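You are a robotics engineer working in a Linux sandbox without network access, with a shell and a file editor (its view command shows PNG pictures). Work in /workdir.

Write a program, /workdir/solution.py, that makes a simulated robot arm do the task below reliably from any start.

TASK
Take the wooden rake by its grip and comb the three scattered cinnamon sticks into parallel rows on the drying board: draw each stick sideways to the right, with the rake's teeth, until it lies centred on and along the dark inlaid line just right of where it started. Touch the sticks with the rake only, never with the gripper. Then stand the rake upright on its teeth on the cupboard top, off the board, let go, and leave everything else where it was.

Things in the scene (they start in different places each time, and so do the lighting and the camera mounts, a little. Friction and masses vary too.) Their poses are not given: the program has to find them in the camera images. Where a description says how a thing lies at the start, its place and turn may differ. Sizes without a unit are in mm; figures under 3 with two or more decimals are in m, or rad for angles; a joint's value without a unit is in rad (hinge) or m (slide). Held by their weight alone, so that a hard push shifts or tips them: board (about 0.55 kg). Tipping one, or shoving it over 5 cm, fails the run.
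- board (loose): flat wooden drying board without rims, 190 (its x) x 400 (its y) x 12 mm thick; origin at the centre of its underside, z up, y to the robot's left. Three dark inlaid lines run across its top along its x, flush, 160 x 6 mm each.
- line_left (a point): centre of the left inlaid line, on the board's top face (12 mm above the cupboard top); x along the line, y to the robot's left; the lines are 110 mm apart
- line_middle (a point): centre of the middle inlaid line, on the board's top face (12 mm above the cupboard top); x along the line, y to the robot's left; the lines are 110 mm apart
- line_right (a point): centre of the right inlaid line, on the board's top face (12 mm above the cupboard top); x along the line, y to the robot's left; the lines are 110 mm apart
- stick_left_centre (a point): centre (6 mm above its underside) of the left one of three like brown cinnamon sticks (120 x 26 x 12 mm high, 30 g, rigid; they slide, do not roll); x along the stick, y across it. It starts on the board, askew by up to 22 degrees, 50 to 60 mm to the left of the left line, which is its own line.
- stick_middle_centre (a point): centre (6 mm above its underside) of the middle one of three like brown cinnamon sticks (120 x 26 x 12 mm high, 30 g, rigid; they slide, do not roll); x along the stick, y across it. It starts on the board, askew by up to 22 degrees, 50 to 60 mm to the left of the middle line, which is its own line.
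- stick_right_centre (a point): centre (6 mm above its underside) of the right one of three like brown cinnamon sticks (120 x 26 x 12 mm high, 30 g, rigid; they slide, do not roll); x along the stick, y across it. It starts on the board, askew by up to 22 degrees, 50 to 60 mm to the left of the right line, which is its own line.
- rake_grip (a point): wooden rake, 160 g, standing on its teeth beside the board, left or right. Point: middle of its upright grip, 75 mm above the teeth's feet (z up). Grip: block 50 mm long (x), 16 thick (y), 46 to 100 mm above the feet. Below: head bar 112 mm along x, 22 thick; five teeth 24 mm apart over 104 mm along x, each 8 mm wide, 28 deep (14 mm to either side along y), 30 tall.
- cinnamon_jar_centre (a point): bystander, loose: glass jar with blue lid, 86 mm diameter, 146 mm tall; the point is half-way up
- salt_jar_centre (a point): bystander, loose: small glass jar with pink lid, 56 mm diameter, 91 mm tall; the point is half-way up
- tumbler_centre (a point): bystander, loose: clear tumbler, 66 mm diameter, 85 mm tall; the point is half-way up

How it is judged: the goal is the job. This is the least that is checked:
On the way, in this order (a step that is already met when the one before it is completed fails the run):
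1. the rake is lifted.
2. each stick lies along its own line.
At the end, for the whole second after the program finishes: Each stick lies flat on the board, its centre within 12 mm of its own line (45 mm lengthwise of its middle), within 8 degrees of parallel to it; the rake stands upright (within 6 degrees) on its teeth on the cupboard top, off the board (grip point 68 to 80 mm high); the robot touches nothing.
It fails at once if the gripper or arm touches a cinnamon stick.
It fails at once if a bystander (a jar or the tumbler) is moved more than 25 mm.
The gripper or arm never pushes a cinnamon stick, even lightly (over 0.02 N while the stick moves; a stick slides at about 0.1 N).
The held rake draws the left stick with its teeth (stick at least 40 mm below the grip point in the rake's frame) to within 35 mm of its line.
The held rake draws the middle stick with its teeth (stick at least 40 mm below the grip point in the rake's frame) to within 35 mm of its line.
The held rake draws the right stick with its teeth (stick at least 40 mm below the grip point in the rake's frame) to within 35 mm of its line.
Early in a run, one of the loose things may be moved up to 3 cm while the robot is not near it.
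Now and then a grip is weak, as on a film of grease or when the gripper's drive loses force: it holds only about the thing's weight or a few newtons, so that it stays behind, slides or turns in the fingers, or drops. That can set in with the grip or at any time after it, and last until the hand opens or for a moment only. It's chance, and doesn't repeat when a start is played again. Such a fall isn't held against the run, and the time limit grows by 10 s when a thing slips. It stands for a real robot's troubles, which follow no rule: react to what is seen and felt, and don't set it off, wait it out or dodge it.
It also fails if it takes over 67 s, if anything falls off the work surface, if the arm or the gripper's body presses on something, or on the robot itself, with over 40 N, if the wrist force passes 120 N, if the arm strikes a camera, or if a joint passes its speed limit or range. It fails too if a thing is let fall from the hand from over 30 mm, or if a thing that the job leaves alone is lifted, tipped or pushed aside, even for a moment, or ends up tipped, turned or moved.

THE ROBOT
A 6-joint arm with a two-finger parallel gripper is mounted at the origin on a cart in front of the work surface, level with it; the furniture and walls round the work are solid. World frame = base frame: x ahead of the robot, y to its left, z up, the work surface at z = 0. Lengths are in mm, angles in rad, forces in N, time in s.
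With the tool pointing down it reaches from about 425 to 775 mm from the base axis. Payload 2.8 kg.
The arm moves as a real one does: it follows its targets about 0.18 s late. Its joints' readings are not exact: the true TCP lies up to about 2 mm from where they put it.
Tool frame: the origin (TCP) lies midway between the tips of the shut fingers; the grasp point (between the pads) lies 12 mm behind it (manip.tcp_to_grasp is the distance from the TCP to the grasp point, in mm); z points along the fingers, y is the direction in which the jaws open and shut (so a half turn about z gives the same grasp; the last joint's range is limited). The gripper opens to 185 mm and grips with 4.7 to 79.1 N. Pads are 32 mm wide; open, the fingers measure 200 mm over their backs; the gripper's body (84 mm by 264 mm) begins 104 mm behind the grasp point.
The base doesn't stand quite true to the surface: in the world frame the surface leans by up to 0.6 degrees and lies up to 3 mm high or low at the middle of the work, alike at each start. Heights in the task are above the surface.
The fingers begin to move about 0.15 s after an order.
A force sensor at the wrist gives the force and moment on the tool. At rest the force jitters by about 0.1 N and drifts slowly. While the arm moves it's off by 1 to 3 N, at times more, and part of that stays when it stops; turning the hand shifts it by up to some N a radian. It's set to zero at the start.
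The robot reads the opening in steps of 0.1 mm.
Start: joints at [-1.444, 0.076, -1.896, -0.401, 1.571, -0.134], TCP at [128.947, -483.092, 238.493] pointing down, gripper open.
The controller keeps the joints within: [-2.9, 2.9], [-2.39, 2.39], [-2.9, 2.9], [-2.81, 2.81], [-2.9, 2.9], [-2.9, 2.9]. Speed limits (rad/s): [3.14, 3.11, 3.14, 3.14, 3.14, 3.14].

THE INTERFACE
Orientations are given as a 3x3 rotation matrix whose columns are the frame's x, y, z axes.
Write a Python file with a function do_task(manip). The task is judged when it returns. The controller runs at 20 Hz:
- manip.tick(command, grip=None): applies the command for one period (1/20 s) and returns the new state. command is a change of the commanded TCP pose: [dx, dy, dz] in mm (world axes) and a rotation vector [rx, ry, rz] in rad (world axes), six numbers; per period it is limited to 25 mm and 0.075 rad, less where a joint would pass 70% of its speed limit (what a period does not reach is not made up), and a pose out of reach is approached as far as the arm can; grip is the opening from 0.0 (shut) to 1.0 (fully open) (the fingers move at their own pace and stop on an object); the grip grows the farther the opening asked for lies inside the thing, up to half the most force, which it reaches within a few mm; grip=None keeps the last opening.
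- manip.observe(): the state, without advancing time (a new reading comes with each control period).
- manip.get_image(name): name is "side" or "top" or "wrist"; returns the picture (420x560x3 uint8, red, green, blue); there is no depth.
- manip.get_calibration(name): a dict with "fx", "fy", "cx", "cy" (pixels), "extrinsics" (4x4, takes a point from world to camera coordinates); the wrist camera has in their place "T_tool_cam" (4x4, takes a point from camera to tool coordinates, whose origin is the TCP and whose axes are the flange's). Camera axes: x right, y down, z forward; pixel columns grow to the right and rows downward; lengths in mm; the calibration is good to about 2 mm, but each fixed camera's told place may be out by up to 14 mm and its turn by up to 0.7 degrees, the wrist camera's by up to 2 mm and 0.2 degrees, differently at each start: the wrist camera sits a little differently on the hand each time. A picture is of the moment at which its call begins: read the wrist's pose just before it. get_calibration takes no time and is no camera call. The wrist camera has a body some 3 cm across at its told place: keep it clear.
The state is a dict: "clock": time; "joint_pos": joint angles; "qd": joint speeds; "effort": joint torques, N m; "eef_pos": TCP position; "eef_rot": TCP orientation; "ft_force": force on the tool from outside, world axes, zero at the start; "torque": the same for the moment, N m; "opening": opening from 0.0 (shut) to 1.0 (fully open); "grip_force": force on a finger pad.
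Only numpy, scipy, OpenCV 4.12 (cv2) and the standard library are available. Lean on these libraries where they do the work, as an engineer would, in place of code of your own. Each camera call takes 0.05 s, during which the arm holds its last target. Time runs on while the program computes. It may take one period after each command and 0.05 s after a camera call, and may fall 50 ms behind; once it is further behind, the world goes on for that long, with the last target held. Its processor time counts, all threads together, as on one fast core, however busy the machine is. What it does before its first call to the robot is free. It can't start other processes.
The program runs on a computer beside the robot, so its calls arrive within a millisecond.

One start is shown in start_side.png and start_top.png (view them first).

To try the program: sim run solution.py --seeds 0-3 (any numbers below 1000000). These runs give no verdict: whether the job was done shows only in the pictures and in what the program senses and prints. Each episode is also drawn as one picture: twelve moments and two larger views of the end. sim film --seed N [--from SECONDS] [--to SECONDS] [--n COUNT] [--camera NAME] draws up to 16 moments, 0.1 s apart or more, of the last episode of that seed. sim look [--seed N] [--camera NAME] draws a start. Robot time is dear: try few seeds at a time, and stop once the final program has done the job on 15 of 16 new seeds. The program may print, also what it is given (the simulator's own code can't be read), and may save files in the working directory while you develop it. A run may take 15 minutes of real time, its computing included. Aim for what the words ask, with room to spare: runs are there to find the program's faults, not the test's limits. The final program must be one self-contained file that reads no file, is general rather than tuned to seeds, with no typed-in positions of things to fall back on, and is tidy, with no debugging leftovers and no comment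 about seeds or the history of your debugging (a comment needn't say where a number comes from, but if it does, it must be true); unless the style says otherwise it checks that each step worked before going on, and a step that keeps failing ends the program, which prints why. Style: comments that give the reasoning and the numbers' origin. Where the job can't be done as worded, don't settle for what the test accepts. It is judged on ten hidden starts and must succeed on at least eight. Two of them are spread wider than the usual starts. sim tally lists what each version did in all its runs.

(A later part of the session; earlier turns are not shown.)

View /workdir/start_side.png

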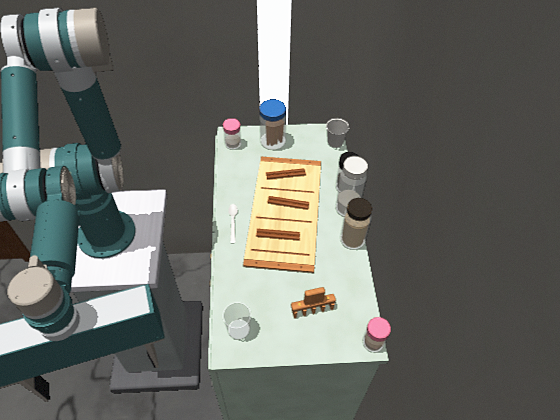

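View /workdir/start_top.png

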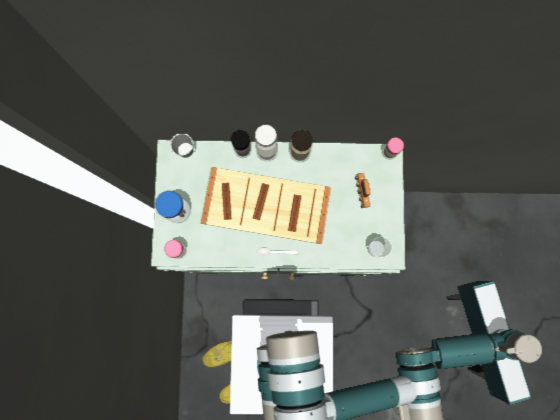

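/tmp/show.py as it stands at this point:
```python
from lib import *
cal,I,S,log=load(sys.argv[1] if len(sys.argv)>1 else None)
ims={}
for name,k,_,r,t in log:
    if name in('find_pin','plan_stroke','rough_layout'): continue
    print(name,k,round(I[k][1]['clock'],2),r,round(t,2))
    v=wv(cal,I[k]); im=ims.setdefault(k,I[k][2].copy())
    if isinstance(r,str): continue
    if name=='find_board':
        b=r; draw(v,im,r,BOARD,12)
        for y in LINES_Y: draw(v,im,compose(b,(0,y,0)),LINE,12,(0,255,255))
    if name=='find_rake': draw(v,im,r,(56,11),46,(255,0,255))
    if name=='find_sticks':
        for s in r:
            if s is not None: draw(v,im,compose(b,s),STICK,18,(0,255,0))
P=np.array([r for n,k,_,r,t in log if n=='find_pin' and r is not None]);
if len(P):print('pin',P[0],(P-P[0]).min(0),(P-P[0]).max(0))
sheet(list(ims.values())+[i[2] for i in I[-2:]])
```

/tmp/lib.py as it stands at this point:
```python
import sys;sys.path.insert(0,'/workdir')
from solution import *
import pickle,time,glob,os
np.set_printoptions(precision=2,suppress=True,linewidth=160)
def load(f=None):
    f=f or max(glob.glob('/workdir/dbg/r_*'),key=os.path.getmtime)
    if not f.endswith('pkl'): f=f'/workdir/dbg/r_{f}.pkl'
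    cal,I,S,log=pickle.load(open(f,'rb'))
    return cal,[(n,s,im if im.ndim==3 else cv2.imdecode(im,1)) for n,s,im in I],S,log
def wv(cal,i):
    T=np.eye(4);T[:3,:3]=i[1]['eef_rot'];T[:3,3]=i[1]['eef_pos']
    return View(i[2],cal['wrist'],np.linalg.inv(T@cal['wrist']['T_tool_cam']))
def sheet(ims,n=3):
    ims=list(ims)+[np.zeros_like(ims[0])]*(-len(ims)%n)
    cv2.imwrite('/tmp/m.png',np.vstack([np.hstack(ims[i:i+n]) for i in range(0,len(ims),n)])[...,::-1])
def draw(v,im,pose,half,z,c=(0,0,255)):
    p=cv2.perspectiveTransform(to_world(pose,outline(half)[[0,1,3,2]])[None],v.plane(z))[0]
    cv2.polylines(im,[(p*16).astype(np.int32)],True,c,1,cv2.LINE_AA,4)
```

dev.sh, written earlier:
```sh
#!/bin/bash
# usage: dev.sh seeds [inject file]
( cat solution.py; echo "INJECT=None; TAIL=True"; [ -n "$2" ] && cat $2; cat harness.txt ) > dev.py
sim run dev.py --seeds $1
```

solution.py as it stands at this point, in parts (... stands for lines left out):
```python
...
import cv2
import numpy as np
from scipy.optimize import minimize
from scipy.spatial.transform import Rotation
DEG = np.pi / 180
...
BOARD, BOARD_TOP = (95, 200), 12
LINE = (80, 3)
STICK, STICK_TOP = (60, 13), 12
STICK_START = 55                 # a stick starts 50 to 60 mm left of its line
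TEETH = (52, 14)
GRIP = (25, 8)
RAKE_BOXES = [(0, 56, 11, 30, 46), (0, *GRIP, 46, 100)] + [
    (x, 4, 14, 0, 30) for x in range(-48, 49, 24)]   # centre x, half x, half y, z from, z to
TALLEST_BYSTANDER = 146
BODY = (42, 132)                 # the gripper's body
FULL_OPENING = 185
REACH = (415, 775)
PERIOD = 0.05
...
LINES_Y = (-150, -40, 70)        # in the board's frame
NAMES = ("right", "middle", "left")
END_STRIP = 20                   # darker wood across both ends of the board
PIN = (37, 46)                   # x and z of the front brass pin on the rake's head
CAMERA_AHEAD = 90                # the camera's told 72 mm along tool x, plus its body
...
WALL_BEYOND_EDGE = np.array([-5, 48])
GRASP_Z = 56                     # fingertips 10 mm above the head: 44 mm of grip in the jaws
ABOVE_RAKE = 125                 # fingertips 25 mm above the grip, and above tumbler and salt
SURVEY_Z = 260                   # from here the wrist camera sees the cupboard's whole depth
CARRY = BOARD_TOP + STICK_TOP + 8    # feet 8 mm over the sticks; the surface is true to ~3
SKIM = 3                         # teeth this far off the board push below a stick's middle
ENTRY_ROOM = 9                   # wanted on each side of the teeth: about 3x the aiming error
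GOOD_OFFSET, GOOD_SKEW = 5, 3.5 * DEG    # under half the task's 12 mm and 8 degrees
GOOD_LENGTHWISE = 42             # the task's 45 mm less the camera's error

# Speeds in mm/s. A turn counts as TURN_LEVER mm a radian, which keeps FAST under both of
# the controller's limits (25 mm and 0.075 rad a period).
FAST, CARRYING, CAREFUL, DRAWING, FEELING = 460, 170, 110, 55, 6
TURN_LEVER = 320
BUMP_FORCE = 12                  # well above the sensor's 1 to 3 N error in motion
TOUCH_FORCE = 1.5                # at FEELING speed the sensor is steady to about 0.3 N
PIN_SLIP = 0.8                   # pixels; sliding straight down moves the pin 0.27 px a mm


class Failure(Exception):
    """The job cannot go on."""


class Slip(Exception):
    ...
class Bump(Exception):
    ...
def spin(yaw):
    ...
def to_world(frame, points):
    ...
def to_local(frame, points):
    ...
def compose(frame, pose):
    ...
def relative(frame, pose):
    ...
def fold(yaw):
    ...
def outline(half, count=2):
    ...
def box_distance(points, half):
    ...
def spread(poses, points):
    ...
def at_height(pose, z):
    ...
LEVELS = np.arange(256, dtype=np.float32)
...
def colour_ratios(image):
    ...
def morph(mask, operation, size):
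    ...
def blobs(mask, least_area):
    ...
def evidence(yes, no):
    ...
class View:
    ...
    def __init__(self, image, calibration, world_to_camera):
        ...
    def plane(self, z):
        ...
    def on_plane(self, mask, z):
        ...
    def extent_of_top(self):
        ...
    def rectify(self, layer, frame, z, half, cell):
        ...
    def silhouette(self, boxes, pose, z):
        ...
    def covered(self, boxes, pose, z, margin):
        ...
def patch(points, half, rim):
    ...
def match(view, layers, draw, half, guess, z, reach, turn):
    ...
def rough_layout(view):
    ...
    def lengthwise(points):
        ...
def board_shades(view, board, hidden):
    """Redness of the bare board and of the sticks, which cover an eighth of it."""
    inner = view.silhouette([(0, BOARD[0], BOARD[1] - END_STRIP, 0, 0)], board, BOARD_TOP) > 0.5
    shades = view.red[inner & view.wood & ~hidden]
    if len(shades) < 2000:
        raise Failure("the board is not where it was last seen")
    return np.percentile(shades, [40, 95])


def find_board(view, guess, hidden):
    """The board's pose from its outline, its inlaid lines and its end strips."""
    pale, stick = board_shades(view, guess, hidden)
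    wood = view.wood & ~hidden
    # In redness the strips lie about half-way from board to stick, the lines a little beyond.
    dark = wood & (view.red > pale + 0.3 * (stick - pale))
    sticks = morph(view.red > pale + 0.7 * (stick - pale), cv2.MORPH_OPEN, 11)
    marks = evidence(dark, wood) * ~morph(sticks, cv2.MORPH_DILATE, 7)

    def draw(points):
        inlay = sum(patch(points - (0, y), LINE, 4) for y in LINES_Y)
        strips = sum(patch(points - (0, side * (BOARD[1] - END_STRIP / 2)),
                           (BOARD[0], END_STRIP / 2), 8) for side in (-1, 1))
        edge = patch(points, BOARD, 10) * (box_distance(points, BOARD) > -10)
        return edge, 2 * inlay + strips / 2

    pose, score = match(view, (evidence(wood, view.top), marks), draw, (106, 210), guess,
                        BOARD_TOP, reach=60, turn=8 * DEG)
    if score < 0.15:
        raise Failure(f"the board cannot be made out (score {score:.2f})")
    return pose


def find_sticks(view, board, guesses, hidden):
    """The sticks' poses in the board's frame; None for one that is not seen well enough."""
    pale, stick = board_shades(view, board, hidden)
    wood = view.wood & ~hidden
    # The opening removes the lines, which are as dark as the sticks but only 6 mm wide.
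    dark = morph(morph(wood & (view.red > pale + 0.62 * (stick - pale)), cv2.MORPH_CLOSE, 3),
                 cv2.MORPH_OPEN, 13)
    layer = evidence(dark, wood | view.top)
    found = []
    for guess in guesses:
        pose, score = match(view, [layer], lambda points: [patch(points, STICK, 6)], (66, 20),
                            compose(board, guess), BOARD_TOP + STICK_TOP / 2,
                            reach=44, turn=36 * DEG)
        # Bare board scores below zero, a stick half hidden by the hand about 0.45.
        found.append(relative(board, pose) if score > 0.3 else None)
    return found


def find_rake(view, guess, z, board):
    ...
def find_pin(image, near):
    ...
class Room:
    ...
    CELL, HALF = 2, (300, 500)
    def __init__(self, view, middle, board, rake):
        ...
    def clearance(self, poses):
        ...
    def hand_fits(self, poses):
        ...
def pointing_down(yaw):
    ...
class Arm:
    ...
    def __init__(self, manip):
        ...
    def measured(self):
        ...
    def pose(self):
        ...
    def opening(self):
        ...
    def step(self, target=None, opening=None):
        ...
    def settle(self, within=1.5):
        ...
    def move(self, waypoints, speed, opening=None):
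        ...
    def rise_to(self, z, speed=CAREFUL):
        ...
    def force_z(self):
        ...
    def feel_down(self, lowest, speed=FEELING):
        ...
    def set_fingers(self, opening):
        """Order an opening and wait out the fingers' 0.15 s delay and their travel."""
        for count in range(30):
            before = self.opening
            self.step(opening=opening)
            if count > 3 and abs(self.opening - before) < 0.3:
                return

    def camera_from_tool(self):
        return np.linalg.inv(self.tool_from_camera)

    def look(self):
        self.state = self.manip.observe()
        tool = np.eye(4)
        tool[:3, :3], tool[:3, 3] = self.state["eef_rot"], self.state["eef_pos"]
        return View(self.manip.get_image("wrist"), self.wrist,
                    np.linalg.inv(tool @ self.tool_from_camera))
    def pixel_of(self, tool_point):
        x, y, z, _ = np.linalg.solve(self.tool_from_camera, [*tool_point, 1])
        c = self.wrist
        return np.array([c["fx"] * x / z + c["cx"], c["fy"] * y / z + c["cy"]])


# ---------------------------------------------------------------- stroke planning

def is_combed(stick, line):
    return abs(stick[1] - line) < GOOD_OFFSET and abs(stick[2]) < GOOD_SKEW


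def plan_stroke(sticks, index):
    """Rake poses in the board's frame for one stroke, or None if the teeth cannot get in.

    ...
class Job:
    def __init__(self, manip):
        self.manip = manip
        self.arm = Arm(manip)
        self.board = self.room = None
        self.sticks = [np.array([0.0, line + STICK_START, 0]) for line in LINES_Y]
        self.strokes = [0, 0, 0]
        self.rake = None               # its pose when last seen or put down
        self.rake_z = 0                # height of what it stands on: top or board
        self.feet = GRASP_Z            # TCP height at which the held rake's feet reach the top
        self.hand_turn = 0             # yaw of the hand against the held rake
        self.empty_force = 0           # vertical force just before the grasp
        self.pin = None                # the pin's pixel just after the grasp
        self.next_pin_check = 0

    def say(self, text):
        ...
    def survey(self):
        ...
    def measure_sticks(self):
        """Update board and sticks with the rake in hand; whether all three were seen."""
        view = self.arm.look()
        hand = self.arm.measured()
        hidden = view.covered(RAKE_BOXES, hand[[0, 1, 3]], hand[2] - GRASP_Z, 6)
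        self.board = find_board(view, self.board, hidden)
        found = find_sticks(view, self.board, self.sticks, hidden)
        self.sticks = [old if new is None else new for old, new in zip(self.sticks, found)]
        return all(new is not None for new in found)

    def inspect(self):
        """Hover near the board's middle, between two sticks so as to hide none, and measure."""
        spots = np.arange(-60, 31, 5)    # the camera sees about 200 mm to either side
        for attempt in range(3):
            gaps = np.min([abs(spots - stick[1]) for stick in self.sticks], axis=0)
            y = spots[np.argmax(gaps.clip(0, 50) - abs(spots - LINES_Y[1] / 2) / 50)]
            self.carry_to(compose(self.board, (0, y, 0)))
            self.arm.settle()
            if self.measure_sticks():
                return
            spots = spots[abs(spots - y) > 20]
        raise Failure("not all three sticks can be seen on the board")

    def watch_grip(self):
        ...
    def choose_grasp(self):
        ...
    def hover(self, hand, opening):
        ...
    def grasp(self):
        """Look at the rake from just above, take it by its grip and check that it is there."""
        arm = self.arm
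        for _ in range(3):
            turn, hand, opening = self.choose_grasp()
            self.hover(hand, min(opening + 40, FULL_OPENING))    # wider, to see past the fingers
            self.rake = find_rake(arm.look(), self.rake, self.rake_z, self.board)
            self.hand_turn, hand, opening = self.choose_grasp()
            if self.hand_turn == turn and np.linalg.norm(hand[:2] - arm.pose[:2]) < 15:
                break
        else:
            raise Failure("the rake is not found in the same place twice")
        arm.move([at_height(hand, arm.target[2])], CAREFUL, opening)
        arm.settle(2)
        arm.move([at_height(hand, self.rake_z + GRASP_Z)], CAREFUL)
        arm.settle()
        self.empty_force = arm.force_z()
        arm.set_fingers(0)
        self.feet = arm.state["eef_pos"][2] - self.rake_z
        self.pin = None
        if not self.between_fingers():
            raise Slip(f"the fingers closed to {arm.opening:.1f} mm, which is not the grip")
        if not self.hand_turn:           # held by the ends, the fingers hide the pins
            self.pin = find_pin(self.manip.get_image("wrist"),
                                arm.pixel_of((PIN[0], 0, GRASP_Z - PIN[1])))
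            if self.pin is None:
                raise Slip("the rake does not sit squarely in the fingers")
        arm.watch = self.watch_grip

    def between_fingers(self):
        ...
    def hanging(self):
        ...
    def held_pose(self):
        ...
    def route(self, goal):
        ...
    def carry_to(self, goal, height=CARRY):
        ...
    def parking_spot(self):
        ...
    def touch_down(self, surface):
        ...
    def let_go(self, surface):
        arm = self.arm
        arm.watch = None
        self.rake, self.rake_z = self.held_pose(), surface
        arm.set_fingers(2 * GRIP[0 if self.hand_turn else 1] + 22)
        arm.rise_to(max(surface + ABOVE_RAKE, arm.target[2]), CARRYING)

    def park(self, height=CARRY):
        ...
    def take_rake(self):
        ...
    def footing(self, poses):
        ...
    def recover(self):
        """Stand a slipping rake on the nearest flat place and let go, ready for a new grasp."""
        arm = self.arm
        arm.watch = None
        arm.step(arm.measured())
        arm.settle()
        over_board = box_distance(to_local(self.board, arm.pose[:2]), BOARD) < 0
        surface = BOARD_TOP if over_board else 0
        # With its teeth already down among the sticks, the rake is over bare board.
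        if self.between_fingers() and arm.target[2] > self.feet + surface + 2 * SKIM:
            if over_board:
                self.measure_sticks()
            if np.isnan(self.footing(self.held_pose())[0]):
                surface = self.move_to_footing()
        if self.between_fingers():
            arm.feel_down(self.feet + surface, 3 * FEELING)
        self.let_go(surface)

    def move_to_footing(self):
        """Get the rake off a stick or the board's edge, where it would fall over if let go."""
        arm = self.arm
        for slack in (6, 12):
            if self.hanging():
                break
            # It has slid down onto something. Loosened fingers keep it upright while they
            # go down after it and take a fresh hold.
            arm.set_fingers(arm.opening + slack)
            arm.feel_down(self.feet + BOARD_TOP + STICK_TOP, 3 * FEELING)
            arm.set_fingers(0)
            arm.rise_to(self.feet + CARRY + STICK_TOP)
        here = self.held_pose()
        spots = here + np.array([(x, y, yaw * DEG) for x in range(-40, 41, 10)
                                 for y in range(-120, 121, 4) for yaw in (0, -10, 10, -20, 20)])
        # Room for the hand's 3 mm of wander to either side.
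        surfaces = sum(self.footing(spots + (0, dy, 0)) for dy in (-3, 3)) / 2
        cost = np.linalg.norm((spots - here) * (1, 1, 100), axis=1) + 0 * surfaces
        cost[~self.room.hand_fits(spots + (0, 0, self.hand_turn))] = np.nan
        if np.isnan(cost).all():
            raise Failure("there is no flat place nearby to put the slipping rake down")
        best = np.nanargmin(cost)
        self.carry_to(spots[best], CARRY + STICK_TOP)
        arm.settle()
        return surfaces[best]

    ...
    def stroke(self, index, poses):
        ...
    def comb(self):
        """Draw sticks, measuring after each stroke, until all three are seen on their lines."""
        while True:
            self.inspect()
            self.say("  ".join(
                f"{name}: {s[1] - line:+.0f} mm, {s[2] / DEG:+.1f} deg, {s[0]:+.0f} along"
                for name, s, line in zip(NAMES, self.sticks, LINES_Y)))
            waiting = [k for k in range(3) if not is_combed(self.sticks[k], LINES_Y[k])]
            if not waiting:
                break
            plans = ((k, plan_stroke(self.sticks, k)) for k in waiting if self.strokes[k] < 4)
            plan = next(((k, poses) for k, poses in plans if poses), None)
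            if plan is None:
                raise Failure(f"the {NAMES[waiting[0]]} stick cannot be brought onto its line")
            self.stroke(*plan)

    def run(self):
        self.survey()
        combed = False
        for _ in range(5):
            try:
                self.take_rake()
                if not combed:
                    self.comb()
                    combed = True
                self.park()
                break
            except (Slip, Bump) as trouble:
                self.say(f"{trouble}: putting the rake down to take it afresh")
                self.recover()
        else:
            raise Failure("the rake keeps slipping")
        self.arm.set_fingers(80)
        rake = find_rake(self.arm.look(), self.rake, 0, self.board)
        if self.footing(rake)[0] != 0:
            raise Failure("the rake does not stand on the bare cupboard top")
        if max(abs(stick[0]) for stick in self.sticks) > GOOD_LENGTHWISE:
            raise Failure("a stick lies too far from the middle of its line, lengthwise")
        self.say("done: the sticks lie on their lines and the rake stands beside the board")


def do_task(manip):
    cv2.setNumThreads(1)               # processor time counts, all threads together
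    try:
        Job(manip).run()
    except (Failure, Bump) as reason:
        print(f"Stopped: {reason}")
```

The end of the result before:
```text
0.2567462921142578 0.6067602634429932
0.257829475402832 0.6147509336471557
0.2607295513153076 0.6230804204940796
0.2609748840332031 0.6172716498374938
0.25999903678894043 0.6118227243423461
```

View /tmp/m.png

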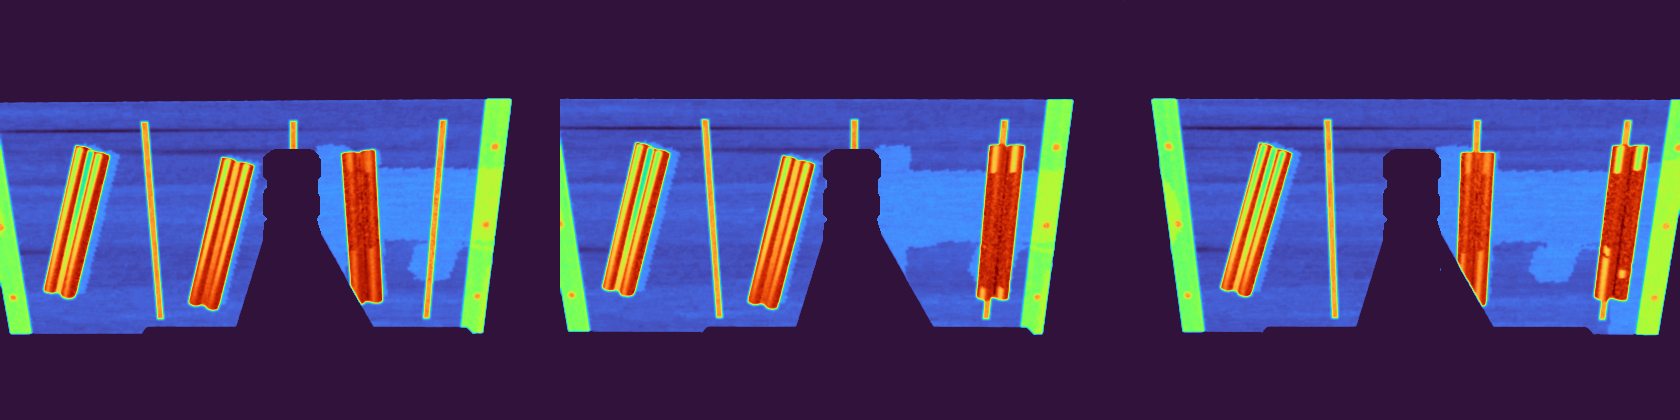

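```bash
cd /workdir; python3 - <<'E'
s=open('solution.py').read()
def rep(a,b):
    global s
    assert s.count(a)==1,a
    s=s.replace(a,b)
rep('''    wood = view.wood & ~hidden
    # The opening removes the lines, which are as dark as the sticks but only 6 mm wide.
    dark = morph(morph(wood & (view.red > pale + 0.62 * (stick - pale)), cv2.MORPH_CLOSE, 3),
                 cv2.MORPH_OPEN, 13)
    layer = evidence(dark, wood | view.top)
''','''    # The end strips could pass for sticks, so they are left out.
    wood = view.wood & ~hidden & view.covered([(0, *FIELD, 0, 0)], board, BOARD_TOP, 0)
    # Shadows on the board go 0.15 of the way to a stick's redness, highlights on a stick
    # down to 0.4. The opening removes the lines, which are as dark but only 6 mm wide.
    dark = morph(wood & (view.red > pale + 0.38 * (stick - pale)), cv2.MORPH_CLOSE, 3)
    layer = evidence(morph(dark, cv2.MORPH_OPEN, 13), wood | view.top)
''')
rep("view.silhouette([(0, BOARD[0], BOARD[1] - END_STRIP, 0, 0)], board, BOARD_TOP) > 0.5","view.covered([(0, *FIELD, 0, 0)], board, BOARD_TOP, 0)")
rep("PIN = (37","FIELD = (BOARD[0], BOARD[1] - END_STRIP - 2)     # the pale part between the strips\nPIN = (37")
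rep("""    sticks = morph(view.red > pale + 0.7 * (stick - pale), cv2.MORPH_OPEN, 11)
""","""    sticks = morph(morph(view.red > pale + 0.7 * (stick - pale), cv2.MORPH_CLOSE, 7),
                   cv2.MORPH_OPEN, 13)
""")
rep('''    def camera_from_tool(self):
        return np.linalg.inv(self.tool_from_camera)

''','')
rep("PIN_SLIP = 0.8 ","PIN_SLIP = 0.6 ")
rep('''        """Update board and sticks with the rake in hand; whether all three were seen."""
        view = self.arm.look()
        hand = self.arm.measured()
        hidden = view.covered(RAKE_BOXES, hand[[0, 1, 3]], hand[2] - GRASP_Z, 6)
''','''        """Update board and sticks from the wrist camera; whether all three were seen."""
        view = self.arm.look()
        hand = self.arm.measured()
        hidden = self.holding & view.covered(RAKE_BOXES, hand[[0, 1, 3]], hand[2] - GRASP_Z, 6)
''')
rep('''            self.carry_to(compose(self.board, (0, y, 0)))
            self.arm.settle()
            if self.measure_sticks():
                return
''','''            spot = compose(self.board, (0, y, 0))
            if self.holding:
                self.carry_to(spot)
            else:
                self.arm.move([at_height(spot, BOARD_TOP + ABOVE_RAKE)], FAST, opening=0)
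            self.arm.settle()
            if self.measure_sticks():
                self.say("  ".join(
                    f"{name}: {s[1] - line:+.0f} mm, {s[2] / DEG:+.1f} deg, {s[0]:+.0f} along"
                    for name, s, line in zip(NAMES, self.sticks, LINES_Y)))
                return [k for k in range(3) if not is_combed(self.sticks[k], LINES_Y[k], leeway)]
''')
rep('''    def inspect(self):
        """Hover near the board's middle, between two sticks so as to hide none, and measure."""
        spots = np.arange(-60, 31, 5)    # the camera sees about 200 mm to either side
        for attempt in range(3):''','''    def inspect(self, leeway=1):
        """Measure from over a gap near the board's middle; the sticks that still need drawing."""
        spots = np.arange(-60, 31, 5)    # the camera sees about 200 mm to either side
        for _ in range(3):''')
rep('''def is_combed(stick, line):
    return abs(stick[1] - line) < GOOD_OFFSET and abs(stick[2]) < GOOD_SKEW''','''def is_combed(stick, line, leeway):
    return abs(stick[1] - line) < leeway * GOOD_OFFSET and abs(stick[2]) < leeway * GOOD_SKEW''')
rep("        self.hand_turn = 0  ","        self.holding = False\n        self.hand_turn = 0  ")
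rep("        arm.set_fingers(0)\n        self.feet =","        arm.set_fingers(0)\n        self.holding = True\n        self.feet =")
rep('''        arm.watch = None
        self.rake, self.rake_z = self.held_pose(), surface
''','''        arm.watch = None
        if self.holding:
            self.rake, self.rake_z, self.holding = self.held_pose(), surface, False
''')
a=s.index("        while True:\n            self.inspect()"); b=s.index("            plans = (")
s=s[:a]+"        while waiting := self.inspect():\n"+s[b:]
a=s.index("    def run(self):"); b=s.index("def do_task")
s=s[:a]+'''    def finished(self):
        """With the hand empty: whether the rake stands off the board and the sticks still lie."""
        self.arm.set_fingers(60)
        self.rake = find_rake(self.arm.look(), self.rake, self.rake_z, self.board)
        # The leeway keeps measuring noise from reopening a stick that only just passed.
        return self.footing(self.rake)[0] == 0 and not self.inspect(leeway=1.4)

    def run(self):
        self.survey()
        combed = False
        for _ in range(5):
            try:
                self.take_rake()
                self.comb()
                combed = True
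                self.park()
            except (Slip, Bump) as trouble:
                self.say(f"{trouble}: putting the rake down")
                self.recover()
            if combed and self.finished():
                break
        else:
            raise Failure("the rake could not be kept hold of in five tries")
        if max(abs(stick[0]) for stick in self.sticks) > GOOD_LENGTHWISE:
            raise Failure("a stick lies too far from the middle of its line, lengthwise")
        self.say("done: the sticks lie on their lines and the rake stands beside the board")


'''+s[b:]
open('solution.py','w').write(s)
E
./dev.sh 2-7
```

```text
seed 2: ran (40.63 s, 0.68 s of it while the program computed)
  peaks (forces smoothed over 0.04 s; joint_speed as a share of its limit): {'wrist_N': 3.47, 'joint_speed': 0.36}
  printed:
      8.4 s  right: +57 mm, +6.0 deg, -3 along  middle: +58 mm, -15.5 deg, -7 along  left: +59 mm, -19.5 deg, +1 along
     15.6 s  right: -2 mm, +0.0 deg, -0 along  middle: +57 mm, -15.5 deg, -8 along  left: +57 mm, -19.5 deg, +2 along
     22.7 s  right: -2 mm, +0.0 deg, -0 along  middle: -1 mm, +0.0 deg, -2 along  left: +57 mm, -19.5 deg, +2 along
     31.1 s  right: -1 mm, +0.0 deg, -1 along  middle: -0 mm, +0.0 deg, -2 along  left: +1 mm, +0.0 deg, -3 along
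     39.0 s  right: -1 mm, +0.0 deg, +1 along  middle: -0 mm, +0.0 deg, -4 along  left: +1 mm, +0.0 deg, -2 along
     39.0 s  done: the sticks lie on their lines and the rake stands beside the board
    dbg/r_2186974.pkl
seed 3: ran (52.32 s, 0.72 s of it while the program computed)
  peaks (forces smoothed over 0.04 s; joint_speed as a share of its limit): {'wrist_N': 3.38, 'joint_speed': 0.49}
  printed:
      6.8 s  the rake is too near the wall: moving it out by the ends of its grip
     19.8 s  right: +55 mm, +20.0 deg, -3 along  middle: +52 mm, +1.0 deg, +6 along  left: +56 mm, -15.0 deg, -14 along
     27.1 s  right: -1 mm, +0.0 deg, +2 along  middle: +52 mm, +1.0 deg, +6 along  left: +56 mm, -15.0 deg, -14 along
     34.5 s  right: -1 mm, +0.0 deg, +3 along  middle: +0 mm, +0.0 deg, +5 along  left: +55 mm, -14.5 deg, -14 along
     42.7 s  right: -1 mm, +0.0 deg, +3 along  middle: +0 mm, +0.0 deg, +4 along  left: +1 mm, +0.0 deg, -9 along
     50.7 s  right: -1 mm, +0.0 deg, +4 along  middle: +0 mm, +0.0 deg, +3 along  left: +1 mm, +0.0 deg, -8 along
     50.7 s  done: the sticks lie on their lines and the rake stands beside the board
    dbg/r_2186260.pkl
seed 4: stopped at 77.00 s: out of time (77.0 s, 0.84 s of it while the program computed)
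  peaks (forces smoothed over 0.04 s; joint_speed as a share of its limit): {'wrist_N': 6.84, 'joint_speed': 0.44}
  printed:
    Traceback (most recent call last):
      File "/workdir/dev.py", line 943, in do_task
        try: _task(_m)
             ~~~~~^^^^
      File "/workdir/dev.py", line 913, in do_task
        Job(manip).run()
        ~~~~~~~~~~~~~~^^
      File "/workdir/dev.py", line 895, in run
        self.comb()
        ~~~~~~~~~^^
      File "/workdir/dev.py", line 880, in comb
        self.stroke(*plan)
        ~~~~~~~~~~~^^^^^^^
      File "/workdir/dev.py", line 866, in stroke
        arm.settle(1)
        ~~~~~~~~~~^^^
      File "/workdir/dev.py", line 445, in settle
        self.step()
        ~~~~~~~~~^^
      File "/workdir/dev.py", line 433, in step
        self.state = self.manip.tick(np.r_[target[:3] - self.target[:3], turn],
                     ~~~~~~~~~~~~~~~^^^^^^^^^^^^^^^^^^^^^^^^^^^^^^^^^^^^^^^^^^^
      File "/workdir/dev.py", line 927, in tick
        r=s.m.tick(c,g); s.S.append(r); return r
    Over: ended
      8.0 s  the grip has lost its force: putting the rake down
     21.7 s  right: +57 mm, -5.5 deg, -3 along  middle: +55 mm, -1.0 deg, +11 along  left: +53 mm, -14.5 deg, +3 along
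     32.1 s  right: +6 mm, +0.0 deg, -2 along  middle: +55 mm, -1.0 deg, +10 along  left: +54 mm, -14.5 deg, +2 along
     41.8 s  right: +6 mm, +0.0 deg, -1 along  middle: +55 mm, -1.0 deg, +11 along  left: +53 mm, -14.5 deg, +3 along
     51.5 s  right: +6 mm, +0.0 deg, -2 along  middle: +55 mm, -1.0 deg, +10 along  left: +54 mm, -14.5 deg, +2 along
     61.2 s  right: +6 mm, +0.0 deg, -1 along  middle: +55 mm, -1.0 deg, +11 along  left: +53 mm, -14.5 deg, +3 along
     71.7 s  right: +6 mm, +0.0 deg, -1 along  middle: +7 mm, +0.0 deg, +6 along  left: +54 mm, -14.0 deg, +3 along
    Exception ignored in: <_io.TextIOWrapper mode='rw' encoding='UTF-8'>
    Traceback (most recent call last):
    BrokenPipeError: [Errno 32] Broken pipe
seed 5: ran (9.36 s, 0.11 s of it while the program computed)
  peaks (forces smoothed over 0.04 s; joint_speed as a share of its limit): {'wrist_N': 3.58, 'joint_speed': 0.47}
  printed:
    Stopped: the rake is not found in the same place twice
    dbg/r_2184383.pkl
seed 6: ran (40.68 s, 0.72 s of it while the program computed)
  peaks (forces smoothed over 0.04 s; joint_speed as a share of its limit): {'wrist_N': 4.74, 'joint_speed': 0.31}
  printed:
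      9.5 s  right: +60 mm, +12.5 deg, -15 along  middle: +53 mm, +15.0 deg, +5 along  left: +59 mm, -7.5 deg, +14 along
     16.3 s  right: -2 mm, +0.0 deg, -5 along  middle: +52 mm, +15.0 deg, +4 along  left: +58 mm, -7.5 deg, +14 along
     23.4 s  right: -3 mm, +0.0 deg, -5 along  middle: -1 mm, +0.5 deg, +7 along  left: +57 mm, -7.5 deg, +13 along
     31.2 s  right: -3 mm, +0.0 deg, -5 along  middle: -1 mm, +0.5 deg, +6 along  left: +1 mm, -0.5 deg, +4 along
     39.1 s  right: -2 mm, +0.0 deg, -4 along  middle: -0 mm, +0.0 deg, +6 along  left: +1 mm, +0.0 deg, +5 along
     39.1 s  done: the sticks lie on their lines and the rake stands beside the board
    dbg/r_2186691.pkl
seed 7: ran (40.24 s, 0.59 s of it while the program computed)
  peaks (forces smoothed over 0.04 s; joint_speed as a share of its limit): {'wrist_N': 5.16, 'joint_speed': 0.42}
  printed:
      9.6 s  right: +54 mm, +2.5 deg, -9 along  middle: +56 mm, -9.5 deg, +7 along  left: +60 mm, +14.0 deg, -8 along
     15.9 s  right: -1 mm, +0.0 deg, -2 along  middle: +56 mm, -9.5 deg, +7 along  left: +60 mm, +14.0 deg, -8 along
     22.8 s  right: -1 mm, +0.0 deg, -1 along  middle: +0 mm, +0.0 deg, +4 along  left: +60 mm, +14.0 deg, -6 along
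     30.7 s  right: -1 mm, +0.0 deg, -2 along  middle: +0 mm, +0.0 deg, +2 along  left: +1 mm, +0.0 deg, -1 along
     38.6 s  right: -1 mm, +0.0 deg, -1 along  middle: -0 mm, +0.0 deg, +2 along  left: +1 mm, +0.0 deg, -0 along
     38.6 s  done: the sticks lie on their lines and the rake stands beside the board
    dbg/r_2188397.pkl
seed 2 drawn, picture: /workdir/pics/film_15_2.png
seed 3 drawn, picture: /workdir/pics/film_15_3.png
seed 4 drawn, picture: /workdir/pics/film_15_4.png
seed 5 drawn, picture: /workdir/pics/film_15_5.png
seed 6 drawn, picture: /workdir/pics/film_15_6.png
seed 7 drawn, picture: /workdir/pics/film_15_7.png
6 run
```

```bash
cd /workdir; sim film --seed 4 --from 6 --to 28 --n 16 --camera wrist; cd /tmp; python3 show.py 2184383; ls /workdir/dbg -lt | head
```

View /tmp/m.png

View /workdir/pics/film_15_4.png

```text
picture: /workdir/pics/part_0_4.png
match 1 3.0 (array([511.99,  31.4 ,  -0.09]), np.float64(0.5065868940896658)) 0.3
find_board 1 3.0 [511.99  31.4   -0.09] 0.3
match 1 3.0 (array([549.72, 324.87,  -0.18]), np.float64(0.9069972547208539)) 0.03
find_rake 1 3.0 [549.87 324.67  -0.19] 0.16
match 2 4.41 (array([524.64, 336.57,  -0.19]), np.float64(0.9244157964109841)) 0.02
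find_rake 2 4.41 [524.04 336.94  -0.19] 0.14
match 3 6.16 (array([521.5 , 334.38,  -0.19]), np.float64(0.7263485863095238)) 0.02
find_rake 3 6.16 [521.87 333.88  -0.2 ] 0.15
match 4 7.91 (array([523.64, 337.61,  -0.19]), np.float64(0.9138914240265072)) 0.02
find_rake 4 7.91 [523.56 336.93  -0.19] 0.15
total 103268
-rw-r--r-- 1 agent agent 10381678 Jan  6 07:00 r_2188397.pkl
-rw-r--r-- 1 agent agent 10513902 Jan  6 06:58 r_2186974.pkl
-rw-r--r-- 1 agent agent 10296814 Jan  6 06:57 r_2186691.pkl
-rw-r--r-- 1 agent agent 11253126 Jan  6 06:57 r_2186260.pkl
-rw-r--r-- 1 agent agent  5029163 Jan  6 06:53 r_2184383.pkl
-rw-r--r-- 1 agent agent  8847156 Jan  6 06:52 r_2183259.pkl
-rw-r--r-- 1 agent agent 28031647 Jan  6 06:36 p2.pkl
-rw-r--r-- 1 agent agent 10695368 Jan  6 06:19 p1.pkl
-rw-r--r-- 1 agent agent 10684348 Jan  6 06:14 p0.pkl
```

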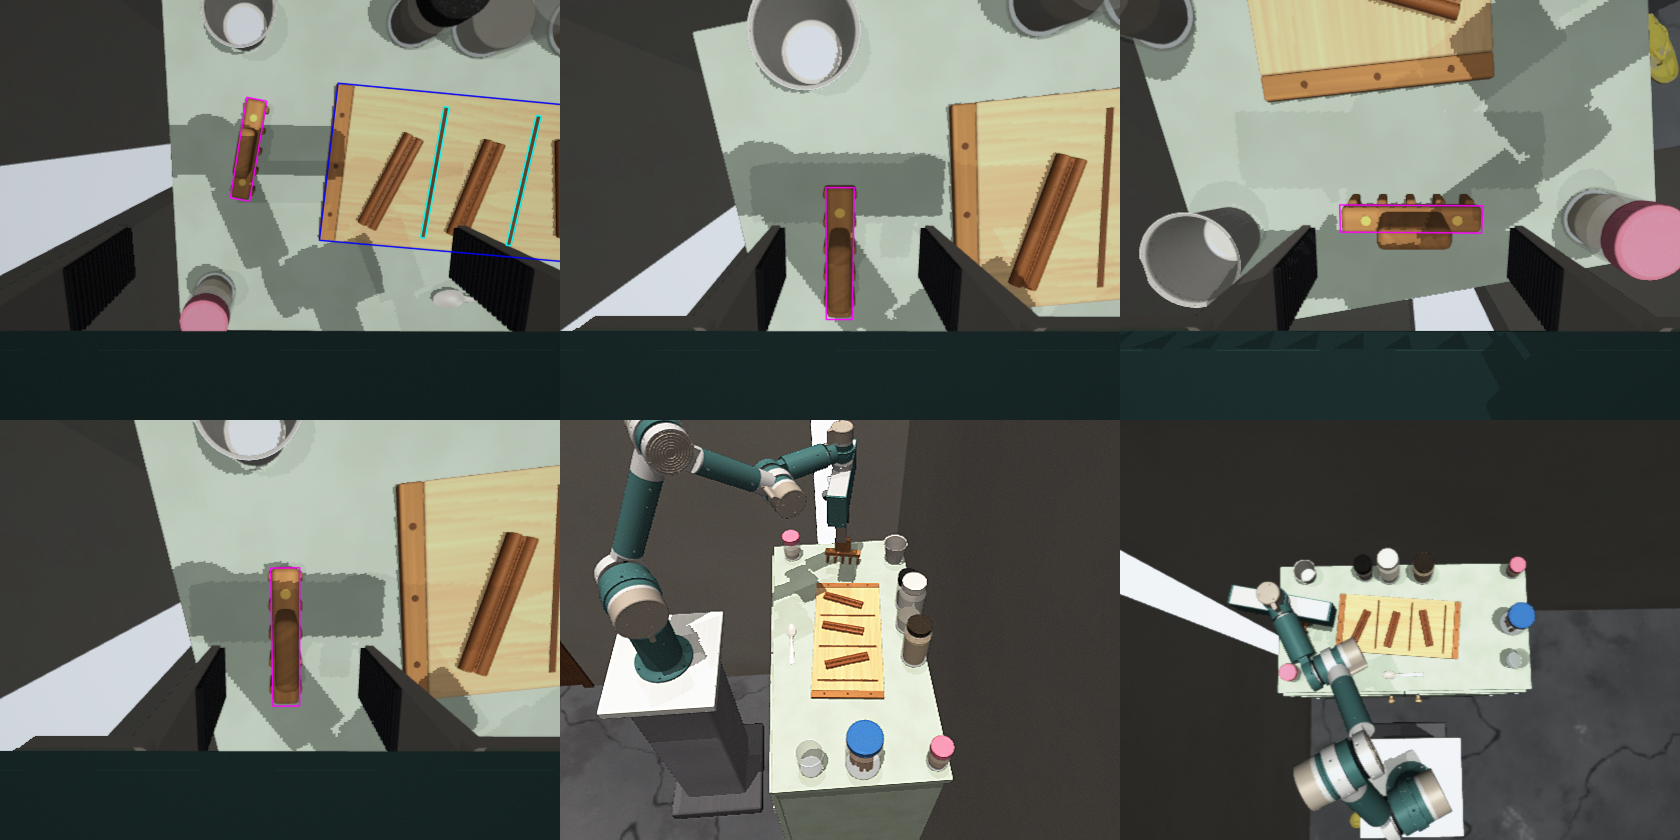

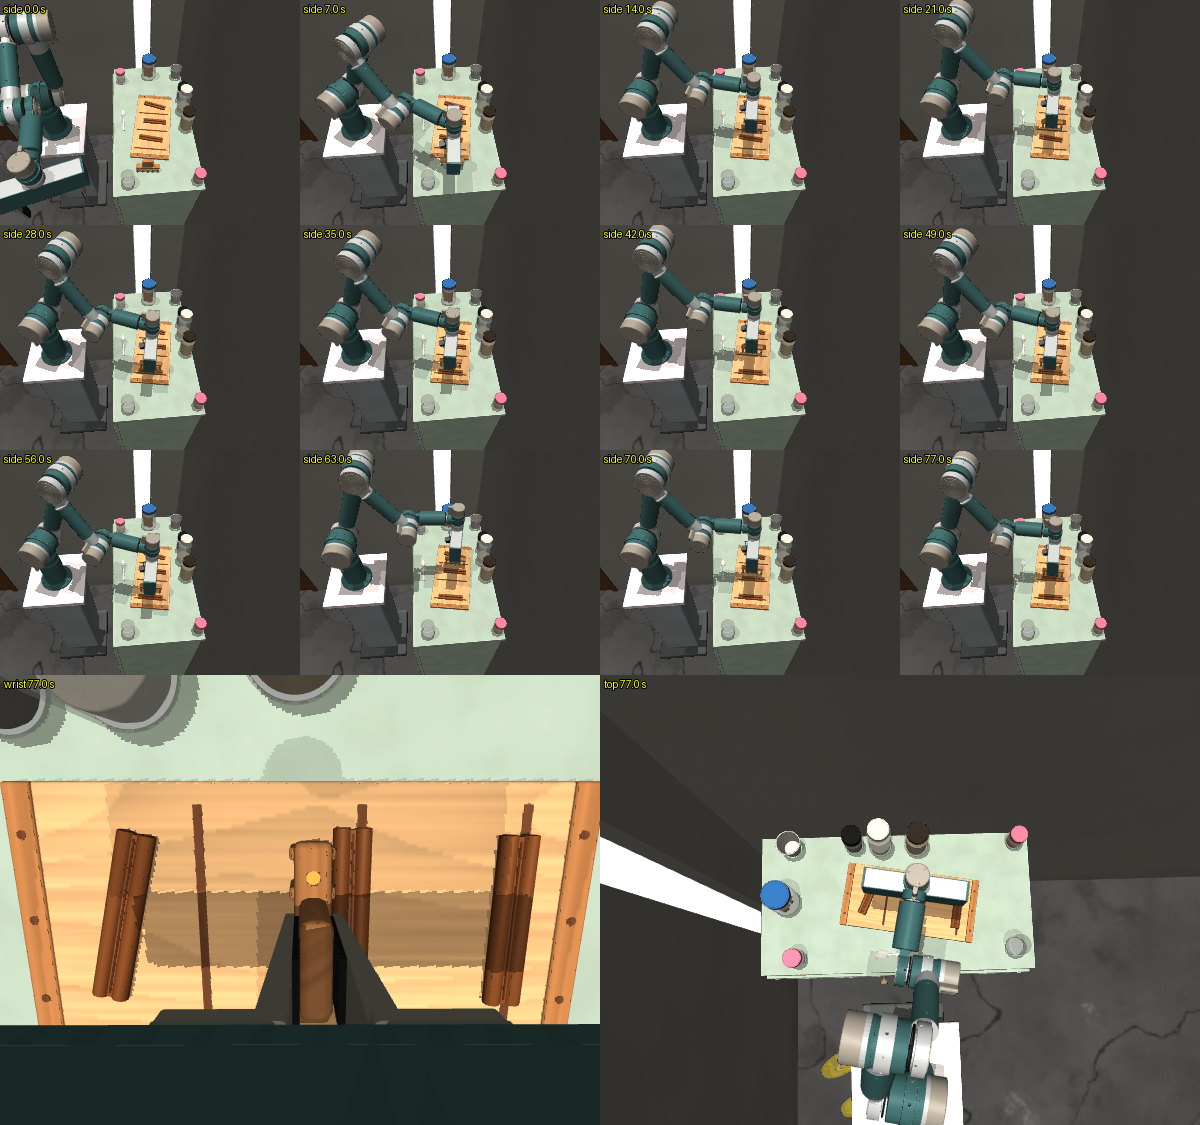

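```bash
cd /tmp; cat > tl.py <<'E'
from lib import *
cal,I,S,log=load(sys.argv[1]); last=-1
for s in S:
    if s['clock']-last>float(sys.argv[2])-.01 and float(sys.argv[3])<s['clock']<float(sys.argv[4]):
        last=s['clock']; print('%5.2f'%last,s['eef_pos'].round(1),'%5.2f'%np.arctan2(s['eef_rot'][1,0],s['eef_rot'][0,0]),'%5.1f %4.1f'%(s['opening']*185,s['grip_force']),s['ft_force'].round(1))
E
python3 tl.py 2186260 .3 0 36; cat > tc.py <<'E'
from lib import *
for f in ('2186260','2186974','2186691','2188397'):
    cal,I,S,log=load(f); z=np.array([s['eef_pos'] for s in S]); g=np.array([s['grip_force'] for s in S])
    print([z[i].round(1) for i in range(8,len(z)-8) if g[i]>20 and z[i,2]==z[i-8:i+9,2].min() and z[i,2]<72 and S[i]['ft_force'][2]>-1.2])
E
python3 tc.py
```

```text
 0.10 [ 128.9 -482.6  237.7] -1.31 185.0  0.0 [-0.1 -0.  -0. ]
 0.40 [ 186.6 -469.5  241.6] -1.23 185.0  0.0 [-1.4 -0.3 -0.3]
 0.70 [ 307.6 -414.   244.8] -1.04 185.0  0.0 [0.7 0.8 0.2]
 1.00 [ 413.5 -326.   248.1] -0.84 185.0  0.0 [ 0.   0.7 -1. ]
 1.30 [ 492.7 -213.4  251.2] -0.66 185.0  0.0 [ 0.3 -1.5 -0.4]
 1.60 [540.8 -84.3 254.4] -0.47 185.0  0.0 [-0.7 -1.5  3.1]
 1.90 [554.9  52.7 257.5] -0.29 185.0  0.0 [ 0.8 -1.7 -3. ]
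 2.20 [534.9 188.9 260.5] -0.11 185.0  0.0 [ 0.5  0.9 -0.4]
 2.50 [506.9 268.1 262.1] -0.01 185.0  0.0 [-1.   0.3 -0.3]
 2.80 [504.6 272.5 261.1] -0.00 185.0  0.0 [-0.3 -0.5 -0.5]
 3.23 [504.  273.6 260.8] -0.00 185.0  0.0 [-0.3 -0.5 -0.3]
 3.53 [509.8 286.5 245.3] -0.20 155.4  0.0 [-1.   1.1  0. ]
 3.83 [520.4 313.7 205.3] -0.61 112.7  0.0 [ 0.6  1.1 -0.6]
 4.13 [533.2 342.6 166.9] -1.04 112.1  0.0 [ 1.  -0.1 -1.2]
 4.43 [544.2 368.6 130.9] -1.42 112.1  0.0 [-0.3  0.8 -0.3]
 4.73 [547.7 374.4 125.6] -1.50 112.1  0.0 [-0.   0.1 -0.3]
 5.03 [548.4 374.8 125.9] -1.51 112.1  0.0 [-0.1 -0.  -0.5]
 5.33 [551.3 376.4 118.7] -1.51  73.2  0.0 [0.6 0.2 1. ]
 5.63 [548.8 375.   84.2] -1.51  72.1  0.0 [ 0.1 -0.2  0.1]
 5.93 [548.  374.5  58.4] -1.51  72.1  0.0 [-0.1  0.5 -0.8]
 6.23 [549.4 374.3  57.5] -1.52  72.1  0.0 [-0.3 -0.  -0.1]
 6.53 [549.2 374.1  56.9] -1.52  72.1  0.0 [-0.1  0.1  0.1]
 6.83 [549.1 374.   56.8] -1.52  49.9 39.5 [-0.4  0.  -0.3]
 7.13 [547.1 372.9  57.7] -1.52  49.9 39.5 [ 0.5 -0.2 -4. ]
 7.43 [548.5 373.7  66.3] -1.52  49.9 39.5 [ 0.  -0.  -2.4]
 7.73 [550.9 369.4  68.9] -1.52  49.9 39.5 [ 0.2  0.5 -1.7]
 8.03 [553.7 335.1  67.8] -1.57  49.9 39.5 [-0.1 -1.8 -2.1]
 8.33 [554.2 330.7  67.7] -1.57  49.9 39.5 [ 0.1 -0.3 -2.5]
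 8.63 [554.3 330.8  64.9] -1.57  49.9 39.5 [-0.1  0.1 -2.6]
 8.93 [553.9 330.7  62.9] -1.57  49.9 39.5 [ 0.  -0.  -2.3]
 9.23 [554.2 330.4  62.4] -1.57  49.9 39.5 [ 0.1  0.1 -2.2]
 9.53 [553.9 330.3  60.3] -1.57  49.9 39.5 [-0.2 -0.1 -1.9]
 9.83 [553.9 330.3  58.5] -1.57  49.9 39.5 [-0.1 -0.3 -2.1]
10.13 [554.2 330.4  57. ] -1.57  49.9 39.5 [-0.4 -0.2  0.2]
10.43 [554.3 330.5  56.9] -1.57  61.5  0.0 [-0.5 -0.2 -0.7]
10.73 [553.5 330.1  56.3] -1.57  71.9  0.0 [ 0.4 -0.1 -1. ]
11.03 [551.7 329.3  77.9] -1.57  72.1  0.0 [-0.5 -0.1 -0.5]
11.33 [553.8 330.2 120.5] -1.57  72.1  0.0 [-0.4 -0.1  1. ]
11.63 [553.3 330.  124.3] -1.57  72.1  0.0 [-0.1 -0.3 -0.4]
11.93 [553.6 330.2 125.1] -1.37  77.9  0.0 [ 1.6  0.4 -0.1]
12.23 [553.7 330.2 125.3] -0.96  78.0  0.0 [-0.5 -0.7  0.5]
12.53 [553.7 330.2 125.4] -0.53  78.0  0.0 [-0.1 -1.1  0.4]
12.83 [553.7 330.2 125.5] -0.12  78.0  0.0 [-0.6 -0.6 -0.6]
13.13 [554.1 330.4 126. ] -0.01  78.0  0.0 [-0.3 -0.1  0. ]
13.43 [554.5 330.6 126.5] -0.00  78.0  0.0 [-0.1 -0.3 -0.3]
13.73 [554.1 330.4 126. ]  0.00  73.9  0.0 [-0.3 -0.2 -0.3]
14.03 [555.5 331.5 127.4]  0.00  38.4  0.0 [-0.7  0.3  0.1]
14.33 [554.7 332.4 125.5]  0.01  38.0  0.0 [-0.2  0.1  0.3]
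14.63 [555.8 333.  107. ]  0.01  38.0  0.0 [-0.4 -0.5 -0.1]
14.93 [554.8 332.5  73.3]  0.01  38.0  0.0 [-1.2 -0.5  0.1]
15.23 [554.5 332.5  57.4]  0.01  38.0  0.0 [-0.6 -0.4 -0.4]
15.53 [554.8 332.7  57.2]  0.01  38.0  0.0 [-0.1 -0.3 -0.2]
15.83 [554.6 332.6  56.9]  0.01  33.9  0.0 [ 0.1 -0.2 -0.3]
16.13 [554.6 332.6  56.8]  0.01  15.9 39.5 [-0.2 -0.1  0.3]
16.43 [551.1 331.   61.4]  0.01  15.9 39.5 [-1.7 -0.3 -2.7]
16.73 [555.2 332.9  88.8]  0.01  15.9 39.5 [ 0.  -0.4 -1.6]
17.03 [554.6 332.6  90.3]  0.01  15.9 39.5 [ 0.1  1.1 -1.2]
17.33 [549.8 296.9  90.2]  0.01  15.9 21.9 [ 0.1 -0.5 -2.6]
17.63 [543.7 245.9  90.2]  0.01  15.9 21.9 [-0.3 -1.1 -2.5]
17.93 [538.  195.6  90.3]  0.02  15.9 21.9 [-0.1  0.8 -2.5]
18.23 [531.5 143.6  89.9]  0.02  15.9 21.9 [ 0.7 -1.1 -2. ]
18.53 [525.5  93.3  89.9]  0.02  15.9 21.9 [ 1.3  0.8 -1.8]
18.83 [519.   41.9  89.8]  0.02  15.9 21.9 [-0.6 -1.7 -1.8]
19.13 [512.8  -8.2  89.8]  0.02  15.9 21.9 [ 0.3  0.3 -3.6]
19.43 [506.4 -59.3  89.8]  0.03  15.9 21.9 [-0.9 -1.3 -1.9]
19.73 [502.9 -84.3  89.8]  0.03  15.9 21.9 [-0.2 -0.4 -1.9]
20.07 [502.7 -85.3  89.8]  0.03  15.9 21.9 [-0.2  0.4 -2.2]
20.38 [501.5 -90.1  89.5]  0.08  15.9 21.9 [-0.5 -0.2 -2.6]
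20.68 [ 495.  -101.8   89.2]  0.22  15.9 21.9 [-1.1 -1.2 -2.1]
20.98 [ 492.5 -105.6   89.4]  0.27  15.9 21.9 [-0.1  0.1 -2.3]
21.27 [ 493.3 -106.    90.1]  0.27  15.9 21.9 [-0.2 -0.  -1.5]
21.57 [ 491.8 -105.6   76.6]  0.27  15.9 21.9 [-0.9  0.2 -2.7]
21.88 [ 492.4 -105.8   75. ]  0.27  15.9 21.9 [-0.1 -0.  -2. ]
22.18 [ 492.3 -105.8   74.5]  0.27  15.9 21.9 [-0.2 -0.2 -2. ]
22.48 [ 492.2 -105.7   73.1]  0.27  15.9 21.9 [-0.5  0.1 -1.9]
22.77 [ 492.2 -105.8   71.8]  0.27  15.9 21.9 [-0.1  0.1 -2.2]
23.07 [ 492.5 -105.9   70.7]  0.27  15.9 21.9 [-0.8  0.5  1.1]
23.38 [ 491.1 -105.4   70.7]  0.27  15.9 21.9 [ 0.5 -0.5 -1.7]
23.68 [ 492.6 -111.6   73.7]  0.23  15.9 21.9 [-0.7  0.  -2.1]
23.98 [ 495.9 -120.9   76.1]  0.18  15.9 21.9 [-0.5 -0.2 -1.9]
24.27 [ 497.4 -129.1   74.7]  0.13  15.9 21.9 [-0.4  0.7 -2.1]
24.57 [ 499.4 -137.8   74.6]  0.08  15.9 21.9 [-0.8 -0.  -1.6]
24.88 [ 501.3 -147.1   74.5]  0.03  15.9 21.9 [-0.3  0.4 -1.8]
25.18 [ 504.9 -162.6   74.6]  0.03  15.9 21.9 [ 0.3  0.2 -2.2]
25.48 [ 507.1 -173.1   74.5]  0.03  15.9 21.9 [-0.1 -0.2 -2. ]
25.77 [ 507.4 -172.8   74.5]  0.03  15.9 21.9 [-0.5 -0.1 -1.9]
26.07 [ 507.2 -168.6   89.9]  0.03  15.9 21.9 [-0.7  0.1 -1.8]
26.38 [ 507.6 -165.9   91.6]  0.03  15.9 21.9 [ 0.2 -1.1 -2.5]
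26.68 [ 506.6 -129.5   91.8]  0.03  15.9 21.9 [-0.2 -0.3 -2.1]
26.98 [505.3 -93.7  91.6]  0.03  15.9 21.9 [-0.3  0.5 -2.4]
27.29 [505.  -91.3  91.5]  0.03  15.9 21.9 [-0.3 -0.2 -2.3]
27.59 [505.6 -74.7  91.5]  0.03  15.9 21.9 [ 0.5 -0.4 -3.8]
27.89 [507.5 -27.6  91.6]  0.04  15.9 21.9 [ 0.4  0.3 -3.7]
28.19 [508.1  -3.4  91.6]  0.05  15.9 21.9 [ 0.1 -0.1 -2.4]
28.49 [509.4  -3.   92.2]  0.04  15.9 21.9 [-0.1  0.2 -1.4]
28.79 [507.7  -2.5  78.4]  0.04  15.9 21.9 [-0.1 -0.  -2.1]
29.09 [508.3  -2.5  76.9]  0.04  15.9 21.9 [-0.1 -0.2 -2.1]
29.39 [508.2  -2.4  76.4]  0.04  15.9 21.9 [-0.4  0.  -1.9]
29.69 [508.1  -2.4  75. ]  0.04  15.9 21.9 [-0.1  0.1 -1.9]
29.99 [508.1  -2.4  73.6]  0.04  15.9 21.9 [-0.2 -0.1 -1.8]
30.29 [508.2  -2.4  72.4]  0.04  15.9 21.9 [-0.5 -0.3 -2.2]
30.59 [508.1  -2.4  71. ]  0.04  15.9 21.9 [-0.2 -0.5 -2.1]
30.89 [508.6  -2.5  70.2]  0.04  15.9 21.9 [-0.5  0.2  1.5]
31.19 [506.5  -3.1  71. ]  0.04  15.9 21.9 [-0.5  0.8 -1.9]
31.49 [506.2 -19.1  73.2]  0.04  15.9 21.9 [-0.5  0.8 -2.5]
31.79 [505.4 -36.4  73.5]  0.03  15.9 21.9 [-0.7 -0.4 -2.5]
32.09 [504.9 -52.8  74.2]  0.03  15.9 21.9 [-0.4 -0.5 -2.8]
32.39 [504.6 -63.1  74.7]  0.03  15.9 21.9 [-0.7 -0.6 -2.5]
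32.69 [504.5 -63.7  74.7]  0.03  15.9 21.9 [-0.3 -0.1 -2.2]
32.99 [504.6 -63.8  74.8]  0.03  15.9 21.9 [-0.5 -0.2 -2.1]
33.29 [504.3 -63.8  74.1]  0.03  15.9 21.9 [-0.3 -0.  -2.1]
33.59 [502.1 -60.6  76.2]  0.02  15.9 21.9 [-0.2 -0.7 -2.8]
33.89 [504.5 -58.4  90.7]  0.03  15.9 21.9 [-0.5  0.1 -2.3]
34.19 [504.6 -53.   91.2]  0.03  15.9 21.9 [ 0.4 -0.7 -2.2]
34.49 [504.4 -41.4  91.5]  0.03  15.9 21.9 [-0.3  0.2 -2.5]
34.86 [503.5 -40.3  90.9]  0.03  15.9 21.9 [ 0.1 -0.3 -2.4]
35.16 [501.8 -11.   91.1] -0.02  15.9 21.9 [-1.  -1.5 -1.9]
35.46 [498.3  39.5  91.1] -0.08  15.9 21.9 [-0.7  1.1 -2.9]
35.76 [493.   89.4  91.8] -0.14  15.9 21.9 [-0.2 -0.3 -2.1]
[array([549.1, 374. ,  56.8]), array([554.6, 332.6,  56.8]), array([ 492.5, -105.9,   70.7]), array([507.5,  -2.3,  70.2]), array([493.2, 112.6,  69.7])]
[array([ 602.8, -300.8,   56.8]), array([497.4, -46.6,  67.6]), array([520.7,  65. ,  67.2]), array([550.9, 171.2,  66.9])]
[array([467. , -87.7,  70. ]), array([491.5,  17.2,  69.5]), array([516.5, 128.8,  69.1])]
[array([499.9, 276.6,  56.7]), array([ 478.5, -100.5,   70.3]), array([513.4,  10.9,  69.8]), array([500.1, 126.7,  69.4])]
```

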